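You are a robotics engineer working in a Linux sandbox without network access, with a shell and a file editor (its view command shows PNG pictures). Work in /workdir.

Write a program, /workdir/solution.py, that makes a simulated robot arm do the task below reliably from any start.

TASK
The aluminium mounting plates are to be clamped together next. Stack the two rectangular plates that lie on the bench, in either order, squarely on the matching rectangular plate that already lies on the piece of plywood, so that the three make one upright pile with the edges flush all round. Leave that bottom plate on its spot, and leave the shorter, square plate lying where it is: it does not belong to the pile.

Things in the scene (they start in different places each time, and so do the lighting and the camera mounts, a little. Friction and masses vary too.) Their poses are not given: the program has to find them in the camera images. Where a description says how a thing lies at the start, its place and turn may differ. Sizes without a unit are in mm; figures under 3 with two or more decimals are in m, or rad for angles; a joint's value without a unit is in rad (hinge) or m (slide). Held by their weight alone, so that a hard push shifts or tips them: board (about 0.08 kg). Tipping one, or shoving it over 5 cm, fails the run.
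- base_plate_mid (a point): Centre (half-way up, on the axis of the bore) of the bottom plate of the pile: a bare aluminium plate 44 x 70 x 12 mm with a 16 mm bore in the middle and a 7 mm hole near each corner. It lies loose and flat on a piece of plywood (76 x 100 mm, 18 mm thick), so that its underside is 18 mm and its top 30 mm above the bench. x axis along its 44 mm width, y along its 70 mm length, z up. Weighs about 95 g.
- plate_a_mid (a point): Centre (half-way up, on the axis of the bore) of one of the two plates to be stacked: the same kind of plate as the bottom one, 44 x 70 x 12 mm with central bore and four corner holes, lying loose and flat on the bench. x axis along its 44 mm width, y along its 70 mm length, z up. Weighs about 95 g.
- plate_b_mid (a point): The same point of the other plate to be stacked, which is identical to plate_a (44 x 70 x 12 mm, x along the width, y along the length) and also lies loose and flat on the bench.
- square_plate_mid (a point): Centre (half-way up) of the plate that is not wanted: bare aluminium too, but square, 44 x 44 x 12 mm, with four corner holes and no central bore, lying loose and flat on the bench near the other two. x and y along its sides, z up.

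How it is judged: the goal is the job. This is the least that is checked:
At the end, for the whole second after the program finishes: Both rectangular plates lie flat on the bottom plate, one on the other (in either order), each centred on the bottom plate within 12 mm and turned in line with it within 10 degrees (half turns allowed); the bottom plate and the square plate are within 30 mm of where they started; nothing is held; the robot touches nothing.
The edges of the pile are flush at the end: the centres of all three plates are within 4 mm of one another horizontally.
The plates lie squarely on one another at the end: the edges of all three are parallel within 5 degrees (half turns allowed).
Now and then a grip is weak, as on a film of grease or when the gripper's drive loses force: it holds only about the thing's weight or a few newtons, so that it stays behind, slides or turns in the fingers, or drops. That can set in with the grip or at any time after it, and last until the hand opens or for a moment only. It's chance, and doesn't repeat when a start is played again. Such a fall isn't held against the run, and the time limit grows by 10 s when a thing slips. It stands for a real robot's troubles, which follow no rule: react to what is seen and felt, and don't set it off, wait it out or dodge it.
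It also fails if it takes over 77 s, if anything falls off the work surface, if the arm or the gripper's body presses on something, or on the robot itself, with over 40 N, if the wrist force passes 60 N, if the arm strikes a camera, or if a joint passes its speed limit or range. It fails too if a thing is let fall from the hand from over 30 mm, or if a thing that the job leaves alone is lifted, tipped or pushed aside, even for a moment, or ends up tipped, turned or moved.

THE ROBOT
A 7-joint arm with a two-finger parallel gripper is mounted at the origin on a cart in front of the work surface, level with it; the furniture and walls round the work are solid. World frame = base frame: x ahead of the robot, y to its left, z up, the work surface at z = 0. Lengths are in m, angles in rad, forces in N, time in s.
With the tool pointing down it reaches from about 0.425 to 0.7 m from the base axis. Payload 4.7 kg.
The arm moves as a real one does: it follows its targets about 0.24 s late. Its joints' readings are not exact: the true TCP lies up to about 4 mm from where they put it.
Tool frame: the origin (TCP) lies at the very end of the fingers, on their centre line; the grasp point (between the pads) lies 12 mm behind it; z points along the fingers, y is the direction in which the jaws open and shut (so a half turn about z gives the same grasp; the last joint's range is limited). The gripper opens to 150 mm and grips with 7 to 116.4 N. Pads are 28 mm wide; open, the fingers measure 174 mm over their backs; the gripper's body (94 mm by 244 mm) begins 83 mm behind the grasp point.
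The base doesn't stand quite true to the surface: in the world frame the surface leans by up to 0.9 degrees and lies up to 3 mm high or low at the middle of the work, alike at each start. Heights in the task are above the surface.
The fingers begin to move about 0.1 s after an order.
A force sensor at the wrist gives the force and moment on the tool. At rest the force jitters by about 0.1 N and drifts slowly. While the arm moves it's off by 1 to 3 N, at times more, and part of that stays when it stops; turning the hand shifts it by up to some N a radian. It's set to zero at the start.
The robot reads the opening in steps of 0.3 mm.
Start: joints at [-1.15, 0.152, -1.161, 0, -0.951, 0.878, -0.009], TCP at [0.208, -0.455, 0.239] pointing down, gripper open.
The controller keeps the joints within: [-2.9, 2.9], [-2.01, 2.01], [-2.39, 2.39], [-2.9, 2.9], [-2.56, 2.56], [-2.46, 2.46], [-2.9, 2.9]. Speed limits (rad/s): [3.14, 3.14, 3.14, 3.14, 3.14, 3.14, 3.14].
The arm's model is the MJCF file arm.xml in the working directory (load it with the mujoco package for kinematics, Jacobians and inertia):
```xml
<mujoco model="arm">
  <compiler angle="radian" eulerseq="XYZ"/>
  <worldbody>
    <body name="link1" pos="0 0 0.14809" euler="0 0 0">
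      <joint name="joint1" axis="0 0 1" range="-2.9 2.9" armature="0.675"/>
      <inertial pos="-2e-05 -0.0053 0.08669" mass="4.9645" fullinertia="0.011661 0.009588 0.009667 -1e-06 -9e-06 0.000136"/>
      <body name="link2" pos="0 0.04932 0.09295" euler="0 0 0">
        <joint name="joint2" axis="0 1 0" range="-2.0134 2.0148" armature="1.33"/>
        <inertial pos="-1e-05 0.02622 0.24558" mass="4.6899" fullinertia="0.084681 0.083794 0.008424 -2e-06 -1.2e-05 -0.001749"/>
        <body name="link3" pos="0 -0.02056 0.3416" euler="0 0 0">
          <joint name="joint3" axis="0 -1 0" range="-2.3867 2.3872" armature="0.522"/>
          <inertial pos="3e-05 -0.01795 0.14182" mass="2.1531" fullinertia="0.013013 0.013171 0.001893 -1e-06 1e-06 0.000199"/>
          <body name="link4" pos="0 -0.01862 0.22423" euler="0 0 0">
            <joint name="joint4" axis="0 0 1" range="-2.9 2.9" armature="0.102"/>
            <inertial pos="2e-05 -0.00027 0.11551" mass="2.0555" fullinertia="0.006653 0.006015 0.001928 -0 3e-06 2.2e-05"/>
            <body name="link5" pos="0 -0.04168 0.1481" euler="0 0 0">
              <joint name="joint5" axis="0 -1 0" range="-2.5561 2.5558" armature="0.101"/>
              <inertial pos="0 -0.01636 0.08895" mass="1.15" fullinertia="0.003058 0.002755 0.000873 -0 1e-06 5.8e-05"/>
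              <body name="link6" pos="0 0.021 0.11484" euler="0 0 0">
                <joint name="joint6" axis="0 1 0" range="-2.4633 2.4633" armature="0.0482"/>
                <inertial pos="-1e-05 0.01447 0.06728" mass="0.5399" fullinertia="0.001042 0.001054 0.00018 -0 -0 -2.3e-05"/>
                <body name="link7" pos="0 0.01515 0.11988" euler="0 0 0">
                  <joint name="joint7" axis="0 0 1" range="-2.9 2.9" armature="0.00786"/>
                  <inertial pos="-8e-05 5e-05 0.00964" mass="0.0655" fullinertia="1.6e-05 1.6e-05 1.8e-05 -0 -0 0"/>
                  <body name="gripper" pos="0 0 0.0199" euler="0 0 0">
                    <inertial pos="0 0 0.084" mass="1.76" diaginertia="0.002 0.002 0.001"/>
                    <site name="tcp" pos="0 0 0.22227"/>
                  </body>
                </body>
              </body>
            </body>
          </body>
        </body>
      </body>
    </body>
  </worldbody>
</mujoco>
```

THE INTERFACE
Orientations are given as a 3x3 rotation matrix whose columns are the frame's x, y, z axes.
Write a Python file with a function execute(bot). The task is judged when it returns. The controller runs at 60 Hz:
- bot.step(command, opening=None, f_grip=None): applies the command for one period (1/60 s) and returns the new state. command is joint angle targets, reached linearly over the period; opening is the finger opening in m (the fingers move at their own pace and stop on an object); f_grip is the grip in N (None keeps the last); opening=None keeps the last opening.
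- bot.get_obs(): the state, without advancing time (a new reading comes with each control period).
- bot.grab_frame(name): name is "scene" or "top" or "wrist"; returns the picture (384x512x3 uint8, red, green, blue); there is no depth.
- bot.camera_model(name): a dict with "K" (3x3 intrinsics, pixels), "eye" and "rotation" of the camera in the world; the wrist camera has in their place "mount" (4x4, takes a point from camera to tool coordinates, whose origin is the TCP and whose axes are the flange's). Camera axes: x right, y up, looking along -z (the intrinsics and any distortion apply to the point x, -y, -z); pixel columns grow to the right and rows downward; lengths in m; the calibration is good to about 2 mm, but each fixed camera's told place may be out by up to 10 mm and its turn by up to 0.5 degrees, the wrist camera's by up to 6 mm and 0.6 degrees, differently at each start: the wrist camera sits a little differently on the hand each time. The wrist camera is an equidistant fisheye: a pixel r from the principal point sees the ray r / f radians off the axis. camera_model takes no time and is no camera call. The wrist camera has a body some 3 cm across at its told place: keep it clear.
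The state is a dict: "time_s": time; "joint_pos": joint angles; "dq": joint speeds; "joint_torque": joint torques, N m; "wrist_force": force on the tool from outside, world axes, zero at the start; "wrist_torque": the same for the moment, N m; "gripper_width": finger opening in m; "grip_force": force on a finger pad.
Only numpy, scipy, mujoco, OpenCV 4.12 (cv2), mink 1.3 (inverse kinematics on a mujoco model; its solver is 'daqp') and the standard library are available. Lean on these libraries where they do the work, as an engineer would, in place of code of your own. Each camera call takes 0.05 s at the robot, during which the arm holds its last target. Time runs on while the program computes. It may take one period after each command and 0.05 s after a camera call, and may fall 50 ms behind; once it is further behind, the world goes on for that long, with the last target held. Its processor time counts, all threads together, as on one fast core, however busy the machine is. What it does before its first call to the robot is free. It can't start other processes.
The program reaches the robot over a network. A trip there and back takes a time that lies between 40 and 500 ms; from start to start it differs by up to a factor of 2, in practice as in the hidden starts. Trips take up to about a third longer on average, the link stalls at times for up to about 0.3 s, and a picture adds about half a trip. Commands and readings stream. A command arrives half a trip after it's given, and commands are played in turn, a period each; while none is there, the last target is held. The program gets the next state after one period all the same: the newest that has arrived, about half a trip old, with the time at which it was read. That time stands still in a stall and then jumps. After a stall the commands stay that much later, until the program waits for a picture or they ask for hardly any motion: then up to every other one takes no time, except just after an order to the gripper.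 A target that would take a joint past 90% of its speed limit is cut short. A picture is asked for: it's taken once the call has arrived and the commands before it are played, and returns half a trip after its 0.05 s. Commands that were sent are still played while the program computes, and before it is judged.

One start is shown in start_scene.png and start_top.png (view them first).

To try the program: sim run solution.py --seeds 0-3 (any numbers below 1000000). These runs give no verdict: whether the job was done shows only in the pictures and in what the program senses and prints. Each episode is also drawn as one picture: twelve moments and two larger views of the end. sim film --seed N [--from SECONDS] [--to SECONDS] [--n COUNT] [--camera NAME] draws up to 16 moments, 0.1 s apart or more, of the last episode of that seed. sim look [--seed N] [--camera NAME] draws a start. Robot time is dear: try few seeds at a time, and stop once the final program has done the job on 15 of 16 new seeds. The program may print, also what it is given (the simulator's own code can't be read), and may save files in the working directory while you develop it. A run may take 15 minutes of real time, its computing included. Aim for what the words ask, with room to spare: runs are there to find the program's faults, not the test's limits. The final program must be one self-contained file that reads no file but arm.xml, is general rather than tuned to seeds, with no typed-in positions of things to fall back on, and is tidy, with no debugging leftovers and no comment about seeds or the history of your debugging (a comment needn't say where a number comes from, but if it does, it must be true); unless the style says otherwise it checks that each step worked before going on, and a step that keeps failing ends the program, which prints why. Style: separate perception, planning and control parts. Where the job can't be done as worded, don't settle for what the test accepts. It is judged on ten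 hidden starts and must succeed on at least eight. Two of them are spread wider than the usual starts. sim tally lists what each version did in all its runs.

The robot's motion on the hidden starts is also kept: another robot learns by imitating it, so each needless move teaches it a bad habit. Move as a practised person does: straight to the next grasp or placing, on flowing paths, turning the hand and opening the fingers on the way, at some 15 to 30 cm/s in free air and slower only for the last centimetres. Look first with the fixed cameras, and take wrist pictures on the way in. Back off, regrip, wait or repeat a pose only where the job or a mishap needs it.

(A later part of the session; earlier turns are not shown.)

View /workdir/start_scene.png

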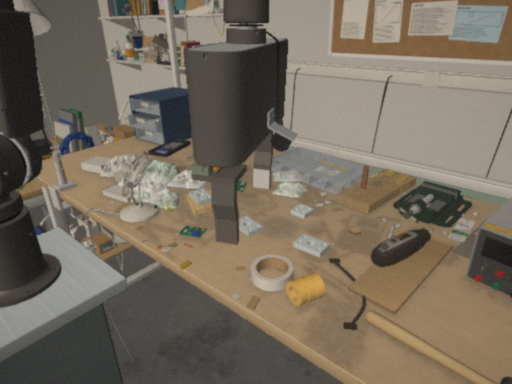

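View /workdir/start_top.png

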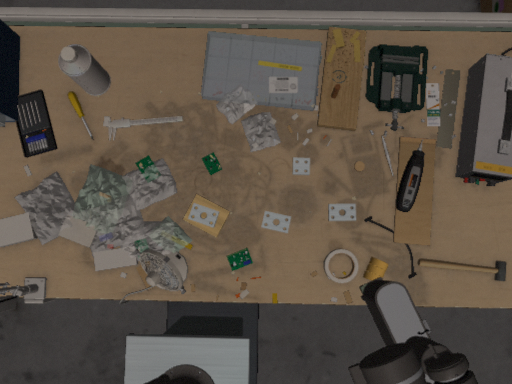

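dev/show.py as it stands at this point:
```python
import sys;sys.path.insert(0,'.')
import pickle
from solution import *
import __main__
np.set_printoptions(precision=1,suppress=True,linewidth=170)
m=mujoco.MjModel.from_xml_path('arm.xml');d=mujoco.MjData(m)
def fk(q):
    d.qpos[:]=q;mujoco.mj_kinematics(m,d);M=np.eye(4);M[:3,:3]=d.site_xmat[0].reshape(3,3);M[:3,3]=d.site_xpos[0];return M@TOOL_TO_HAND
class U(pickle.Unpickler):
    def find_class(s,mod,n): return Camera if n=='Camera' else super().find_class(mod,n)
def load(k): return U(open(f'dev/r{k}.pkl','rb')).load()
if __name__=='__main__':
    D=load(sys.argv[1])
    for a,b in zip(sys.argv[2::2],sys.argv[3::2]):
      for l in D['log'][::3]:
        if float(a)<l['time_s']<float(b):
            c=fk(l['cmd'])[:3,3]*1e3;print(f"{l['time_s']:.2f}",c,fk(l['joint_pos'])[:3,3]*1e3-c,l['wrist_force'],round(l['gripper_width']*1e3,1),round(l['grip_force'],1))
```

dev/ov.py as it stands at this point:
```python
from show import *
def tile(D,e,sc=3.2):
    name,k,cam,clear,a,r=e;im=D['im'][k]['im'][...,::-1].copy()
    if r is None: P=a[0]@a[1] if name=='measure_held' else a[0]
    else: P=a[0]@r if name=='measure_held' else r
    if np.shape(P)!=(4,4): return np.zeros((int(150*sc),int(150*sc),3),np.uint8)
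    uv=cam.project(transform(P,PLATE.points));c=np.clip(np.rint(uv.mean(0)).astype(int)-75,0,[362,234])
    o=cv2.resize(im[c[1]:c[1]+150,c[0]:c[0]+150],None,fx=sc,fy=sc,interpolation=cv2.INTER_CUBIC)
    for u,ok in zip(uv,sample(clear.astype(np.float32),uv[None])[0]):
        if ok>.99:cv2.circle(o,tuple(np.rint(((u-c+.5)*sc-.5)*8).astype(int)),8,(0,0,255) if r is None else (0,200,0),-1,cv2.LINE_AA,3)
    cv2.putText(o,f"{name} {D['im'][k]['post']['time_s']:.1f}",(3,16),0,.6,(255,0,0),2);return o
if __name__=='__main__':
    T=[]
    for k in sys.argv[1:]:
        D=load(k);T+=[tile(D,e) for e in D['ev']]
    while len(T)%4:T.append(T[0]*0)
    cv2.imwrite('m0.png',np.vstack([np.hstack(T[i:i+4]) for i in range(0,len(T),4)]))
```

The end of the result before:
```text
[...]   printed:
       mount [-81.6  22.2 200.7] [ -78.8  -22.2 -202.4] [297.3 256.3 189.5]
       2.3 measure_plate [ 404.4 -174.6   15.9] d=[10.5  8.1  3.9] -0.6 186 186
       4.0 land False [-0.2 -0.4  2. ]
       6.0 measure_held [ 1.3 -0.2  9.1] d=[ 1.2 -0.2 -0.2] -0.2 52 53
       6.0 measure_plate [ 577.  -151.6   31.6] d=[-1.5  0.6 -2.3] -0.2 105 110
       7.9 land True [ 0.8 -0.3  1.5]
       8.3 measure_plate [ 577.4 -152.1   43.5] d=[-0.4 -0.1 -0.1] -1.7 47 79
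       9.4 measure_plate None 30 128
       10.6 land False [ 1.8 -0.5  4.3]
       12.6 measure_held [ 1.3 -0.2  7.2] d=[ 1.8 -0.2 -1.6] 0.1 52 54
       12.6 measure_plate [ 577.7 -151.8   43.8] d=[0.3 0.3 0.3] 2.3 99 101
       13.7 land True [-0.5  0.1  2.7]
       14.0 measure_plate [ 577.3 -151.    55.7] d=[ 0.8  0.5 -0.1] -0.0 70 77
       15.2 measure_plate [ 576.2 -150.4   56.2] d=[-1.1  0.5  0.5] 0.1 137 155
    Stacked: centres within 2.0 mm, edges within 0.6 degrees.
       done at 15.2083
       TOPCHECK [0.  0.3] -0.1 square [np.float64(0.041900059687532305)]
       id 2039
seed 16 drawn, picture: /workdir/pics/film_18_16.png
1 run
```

```bash
cd /workdir; python dev/show.py 6124 10.6 11.6 21.8 22.8; python dev/show.py 2039 5.6 6.2;  cat > dev/t14.py <<'E'
from ov import *
T=[]
for k,idx in((3202,(2,3,4)),(6124,(3,6,7)),(2039,(2,3,4,6,7,8))):
  D=load(k)
  for i in idx:
    e=D['ev'][i]
    if e[0]=='find_fallen': e=e[:4]+((e[5],),e[5])
    T.append(tile(D,e))
cv2.imwrite('m0.png',np.vstack([np.hstack(T[i:i+4]) for i in range(0,len(T),4)]))
E
python dev/t14.py
```

View /workdir/m0.png

```text
10.63 [539.6 -81.5  11.6] [ 1.6 -0.9  3.8] [ 0.7 -0.4  2.8] 68.2 0.0
10.68 [539.6 -81.5  11.6] [ 1.4 -0.8  2.7] [ 1.2 -0.5  3.2] 68.2 0.0
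10.73 [539.6 -81.5  11.6] [ 1.1 -0.6  2. ] [ 0.9 -0.6  3.2] 68.2 0.0
10.78 [539.6 -81.5  11.6] [ 0.9 -0.4  1.4] [ 1.  -0.6  3.3] 68.2 0.0
10.83 [539.6 -81.5  11.6] [ 0.7 -0.4  1.1] [ 1.2 -0.3  3.3] 67.8 0.0
10.88 [539.6 -81.5  11.6] [ 0.5 -0.3  0.8] [ 0.9 -0.5  3.1] 61.8 0.0
10.93 [539.6 -81.5  11.6] [ 0.4 -0.2  0.6] [ 0.9 -0.4  3.2] 52.6 0.0
10.98 [539.6 -81.5  11.6] [ 0.4 -0.2  0.4] [ 1.1 -0.5  2.1] 43.7 45.2
11.03 [539.6 -81.5  12.6] [ 0.4 -0.2 -0.5] [ 1.  -0.8  3.8] 43.7 45.0
11.08 [539.6 -81.5  15.2] [ 0.4 -0.2 -3.1] [ 1.1 -0.9  4.1] 43.7 45.0
11.13 [539.6 -81.5  19.5] [ 0.4 -0.2 -7.5] [ 1.3 -0.8  4.2] 43.7 45.0
11.18 [539.6 -81.5  25.7] [  0.4  -0.2 -13.6] [ 1.2 -0.9  4.1] 43.7 45.0
11.23 [539.6 -81.5  33.5] [  0.3  -0.2 -21.5] [ 1.  -0.8  3.9] 44.1 8.1
11.28 [539.8 -81.   42.7] [  0.1  -0.6 -30.8] [ 0.9 -0.7  3.5] 44.1 4.6
11.33 [540.5 -79.4  50. ] [ -1.3  -2.  -37.8] [ 2.6 -0.9  1.7] 44.1 4.2
11.38 [541.5 -77.   54.2] [ -5.1  -3.3 -40.4] [-0.2  0.2 -0.2] 44.1 4.1
11.43 [542.7 -74.2  55.9] [ -7.8  -5.2 -37.2] [-0.9 -0.1  1. ] 44.1 4.1
11.48 [543.8 -71.6  56.1] [ -7.5  -8.4 -30.2] [-0.9 -1.8  2.4] 41.5 0.0
11.53 [544.  -70.6  56.1] [ -5.3 -10.1 -22.4] [ 1.8 -2.6  4.3] 19.7 0.0
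11.58 [544.  -70.6  56.1] [ -3.9  -9.2 -15.9] [ 1.5 -1.7  5.9] 7.0 0.0
21.85 [ 547.1 -235.2    4.9] [-0.3 -1.1  2.3] [ 0.3 -1.   3.3] 68.2 0.0
21.90 [ 547.1 -235.2    4.9] [-0.1 -0.6  1.6] [ 0.6 -0.4  3.2] 68.2 0.0
21.95 [ 547.1 -235.2    4.9] [-0.1 -0.7  1.2] [ 0.7 -0.5  3.5] 68.2 0.0
22.00 [ 547.1 -235.2    4.9] [-0.2 -0.8  0.9] [ 0.5 -0.6  3.5] 68.2 0.0
22.05 [ 547.1 -235.2    4.9] [-0.1 -0.7  0.6] [ 0.9 -0.3  3.2] 64.4 0.0
22.10 [ 547.1 -235.2    4.9] [-0.2 -0.8  0.5] [ 0.6 -0.5  3.2] 56.1 0.0
22.15 [ 547.1 -235.2    4.9] [-0.2 -0.8  0.4] [ 0.6 -0.7  3.4] 46.0 0.0
22.20 [ 547.1 -235.2    5.5] [-0.2 -0.7 -0.3] [ 0.5 -0.6  3.6] 43.7 45.0
22.25 [ 547.1 -235.2    7.4] [-0.2 -0.7 -2.1] [ 0.6 -0.3  4. ] 43.7 45.0
22.30 [ 547.1 -235.2   11.1] [-0.2 -0.7 -5.9] [ 0.7 -0.4  4.2] 43.7 45.0
22.35 [ 547.1 -235.2   16.7] [ -0.2  -0.7 -11.5] [ 0.6 -0.6  4.3] 43.7 45.0
22.40 [ 547.1 -235.2   24. ] [ -0.2  -0.7 -18.8] [ 0.7 -0.5  3.9] 44.1 10.9
22.45 [ 547.1 -235.2   33. ] [ -0.2  -0.8 -27.8] [ 0.6 -0.7  3.9] 44.1 6.3
22.50 [ 547.1 -234.9   43.8] [ -0.1  -1.  -38.5] [ 0.8 -0.7  3.7] 44.1 5.9
22.55 [ 547.1 -233.4   53.7] [ -0.2  -2.5 -48.2] [ 0.9 -1.2  0.2] 44.1 5.8
22.60 [ 547.1 -230.4   60.7] [ -1.9  -4.4 -51.8] [ 0.9 -0.9 -0. ] 44.1 5.8
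22.65 [ 547.1 -226.4   65. ] [ -3.9  -7.4 -48.8] [-0.2 -1.5  1. ] 39.6 0.0
22.70 [ 547.1 -226.4   65. ] [ -4.4  -6.6 -39.3] [-1.7  0.4  2.1] 18.1 0.0
22.75 [ 547.1 -226.4   65. ] [ -2.1  -6.6 -29.6] [ 0.9 -1.2  3. ] 6.3 0.0
22.79 [ 547.1 -226.4   65. ] [  0.1  -6.1 -22.1] [ 1.1 -1.1  4.9] 2.5 0.0
5.65 [ 493.8 -160.9   56.6] [-19.1  -4.2   0.8] [-0.2 -0.5  2.2] 43.7 45.0
5.70 [ 496.2 -160.7   56.6] [-18.5  -4.2   0.8] [ 0.3 -0.9  2.1] 43.7 45.0
5.75 [ 498.7 -160.4   56.6] [-17.6  -4.    0.7] [ 0.3 -0.6  2.4] 43.7 45.0
5.80 [ 501.1 -160.1   56.6] [-16.8  -3.6   0.6] [ 0.5 -0.5  2.1] 43.7 45.0
5.85 [ 503.6 -159.9   56.6] [-16.3  -3.2   0.5] [ 0.5 -0.4  1.9] 43.7 45.0
6.03 [ 505.7 -159.7   56.4] [-8.2 -1.3  0.3] [ 0.9 -0.3  1.8] 43.7 45.0
6.08 [ 509.6 -159.3   56.1] [-10.2  -1.3   0.5] [ 0.6 -0.4  2.1] 43.7 45.0
6.13 [ 515.1 -158.8   55.6] [-14.5  -1.5   1. ] [-0.  -0.6  2.2] 43.7 45.0
6.18 [ 522.  -158.1   55. ] [-20.2  -1.9   1.5] [-0.5 -0.4  2. ] 43.7 45.0
```

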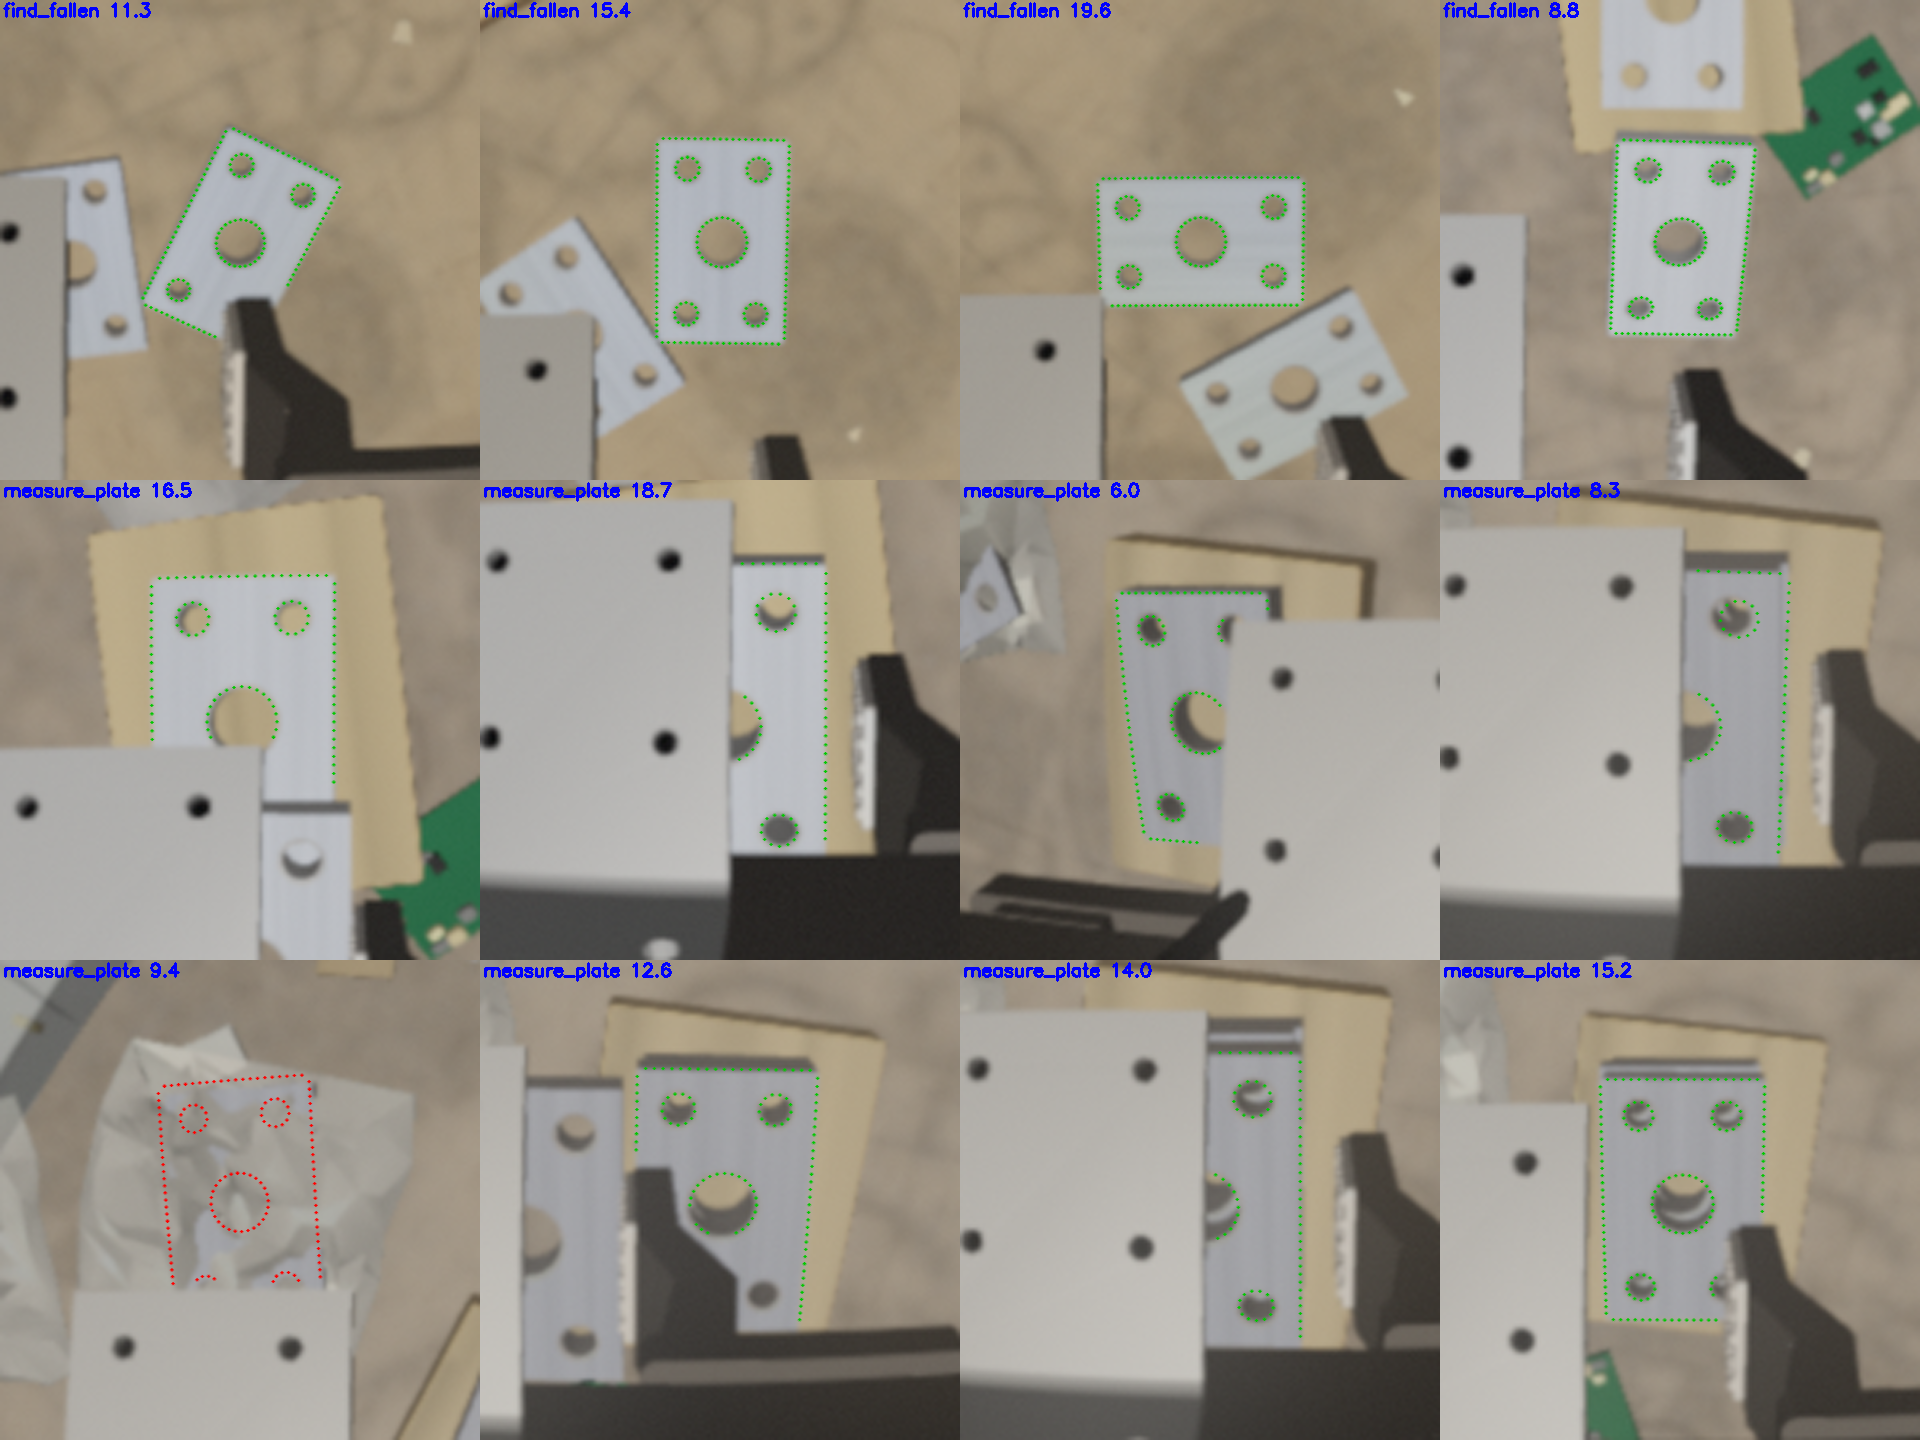

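```bash
cd /workdir; python dev/show.py 6124 45.2 46.5; cat > dev/t15.py <<'E'
from show import *
import glob
R={}
for f in glob.glob('dev/r*.pkl'):
    D=load(f[5:-4])
    for name,j,cam,clear,a,r in D['ev']:
        if name!='measure_plate' or r is None: continue
        v=View(D['im'][j]['im'],cam,clear.astype(np.float32));im=D['im'][j]['im'].astype(np.float32);o=[]
        for k in(0,.25,.5):
            v.blue=im[...,2]-k*im[...,0]
            _,g=v.match(v.metal,PLATE,a[0][:3,3],a[1],heading(a[0])+np.radians([-4,0,4]),.0015)[0]
            sp=[.003,.003,a[2],.01,.01,.05]
            f1=v.fit(PLATE,g,sp);f2=v.fit(PLATE,frame(g[:3,3],(0,0,heading(a[0]))),sp,(5,4,3,2,2));f3=v.fit(PLATE,g,sp,(5,4,3,2,2))
            o.append([x.agreeing/x.visible for x in(f1,f2,f3)]+[(f2.pose-r)[2,3]*1e3])
        R[(f,j)]=o
A=np.array(list(R.values()));np.set_printoptions(precision=3);print(len(A),A.mean(0),np.percentile(A,5,axis=0),A.std(0)[:,3],sep='\n')
for k,o in R.items():
    if o[0][0]<.85:print(k,np.array(o).ravel())
E
python dev/t15.py
```

```text
45.21 [547.  -36.7  56.2] [-0.2 -7.6  0.1] [ 0.8 -1.5  2. ] 43.4 45.0
45.26 [547.1 -34.   56. ] [-0.1 -8.5  0.6] [ 0.7 -0.2  2.6] 43.4 45.0
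45.31 [547.2 -29.6  55.7] [ -0.1 -11.3   1.2] [0.7 1.  2.6] 43.4 45.0
45.36 [547.5 -23.4  55.2] [ -0.2 -16.2   1.8] [0.5 0.6 2.4] 43.4 45.0
45.41 [547.7 -17.   54.6] [ -0.4 -21.4   2.4] [ 0.9 -0.3  2.2] 43.4 45.0
45.46 [547.9 -11.8  53.6] [ -0.5 -25.4   3.5] [ 0.7 -0.8  2.3] 43.4 45.0
45.51 [548.1  -7.6  51.9] [ -0.5 -28.1   5.2] [ 0.9 -2.7  2.3] 43.4 45.0
45.56 [548.2  -4.5  49.7] [ -0.5 -27.6   7.4] [ 1.  -2.   1.7] 43.4 45.0
45.61 [548.3  -2.7  47.2] [ -0.1 -23.5   9.9] [ 0.5 -0.4  1.9] 43.4 45.0
45.66 [548.3  -1.7  44.7] [  0.4 -18.9  12.4] [ 0.6 -1.3  2.6] 43.4 45.0
45.71 [548.3  -1.4  42.5] [  1.1 -14.2  14.5] [ 1.  -1.1  3.1] 43.4 45.0
45.76 [548.3  -1.4  40.6] [ 1.4 -9.3 15.4] [ 1.2 -0.7  2.5] 43.4 45.0
45.81 [548.3  -1.4  39.5] [ 0.8 -4.7 14.8] [ 0.9 -0.3  2. ] 43.4 45.0
45.86 [548.3  -1.4  39.5] [ 0.3 -0.4 13. ] [ 0.8 -0.5  2.5] 43.4 45.0
45.91 [548.3  -1.4  39. ] [ 0.6  2.8 11. ] [1.2 3.9 2.3] 43.4 45.0
45.96 [548.3  -1.4  39. ] [0.4 2.  8.4] [ 0.8 -1.2  1.5] 43.4 45.0
46.01 [548.3  -1.4  39. ] [0.  1.1 6.1] [ 0.8 -0.2  1.6] 43.4 45.0
46.06 [548.3  -1.4  38.1] [-0.1  0.3  5.3] [ 1.2 -0.4  1.4] 43.4 45.0
46.11 [548.3  -1.4  37.1] [-0.1 -0.4  5. ] [ 1.2 -0.8  1.8] 43.4 45.0
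46.16 [548.3  -1.4  36.6] [-0.  -0.9  4.7] [ 0.9 -0.7  1.9] 43.4 45.0
46.21 [548.3  -1.4  36.5] [ 0.1 -1.3  4. ] [ 1.2 -0.9  2.2] 43.4 45.0
46.26 [548.3  -1.4  36.5] [ 0.1 -1.6  3.2] [ 0.7 -0.7  2.4] 43.4 45.0
46.31 [548.3  -1.4  36.5] [ 0.  -1.8  2.3] [ 0.9 -0.5  2.5] 43.4 45.0
46.36 [548.3  -1.4  36.5] [-0.1 -1.8  1.6] [ 0.9 -0.5  2.3] 43.4 45.0
46.41 [548.3  -1.4  36.5] [-0.1 -1.7  1.1] [ 0.6 -0.7  7.8] 43.4 45.0
46.46 [548.3  -1.4  36.6] [ 0.  -1.6  1. ] [ 0.5 -0.9  5.4] 43.4 45.0
95
[[0.964 0.965 0.965 0.008]
 [0.971 0.971 0.971 0.064]
 [0.972 0.972 0.972 0.191]]
[[ 0.877  0.875  0.875 -0.08 ]
 [ 0.875  0.864  0.864 -0.261]
 [ 0.858  0.857  0.857 -0.571]]
[0.064 0.203 0.444]
('dev/r2039.pkl', 4) [ 0.595  0.608  0.608  0.086  0.709  0.709  0.709 -0.351  0.747  0.734  0.734 -0.184]
('dev/r7291.pkl', 5) [ 0.452  0.452  0.452 -0.069  0.452  0.452  0.452  0.125  0.452  0.452  0.452  0.255]
('dev/r6124.pkl', 12) [ 0.754  0.754  0.754 -0.021  0.738  0.731  0.731 -0.084  0.723  0.723  0.723 -0.423]
```

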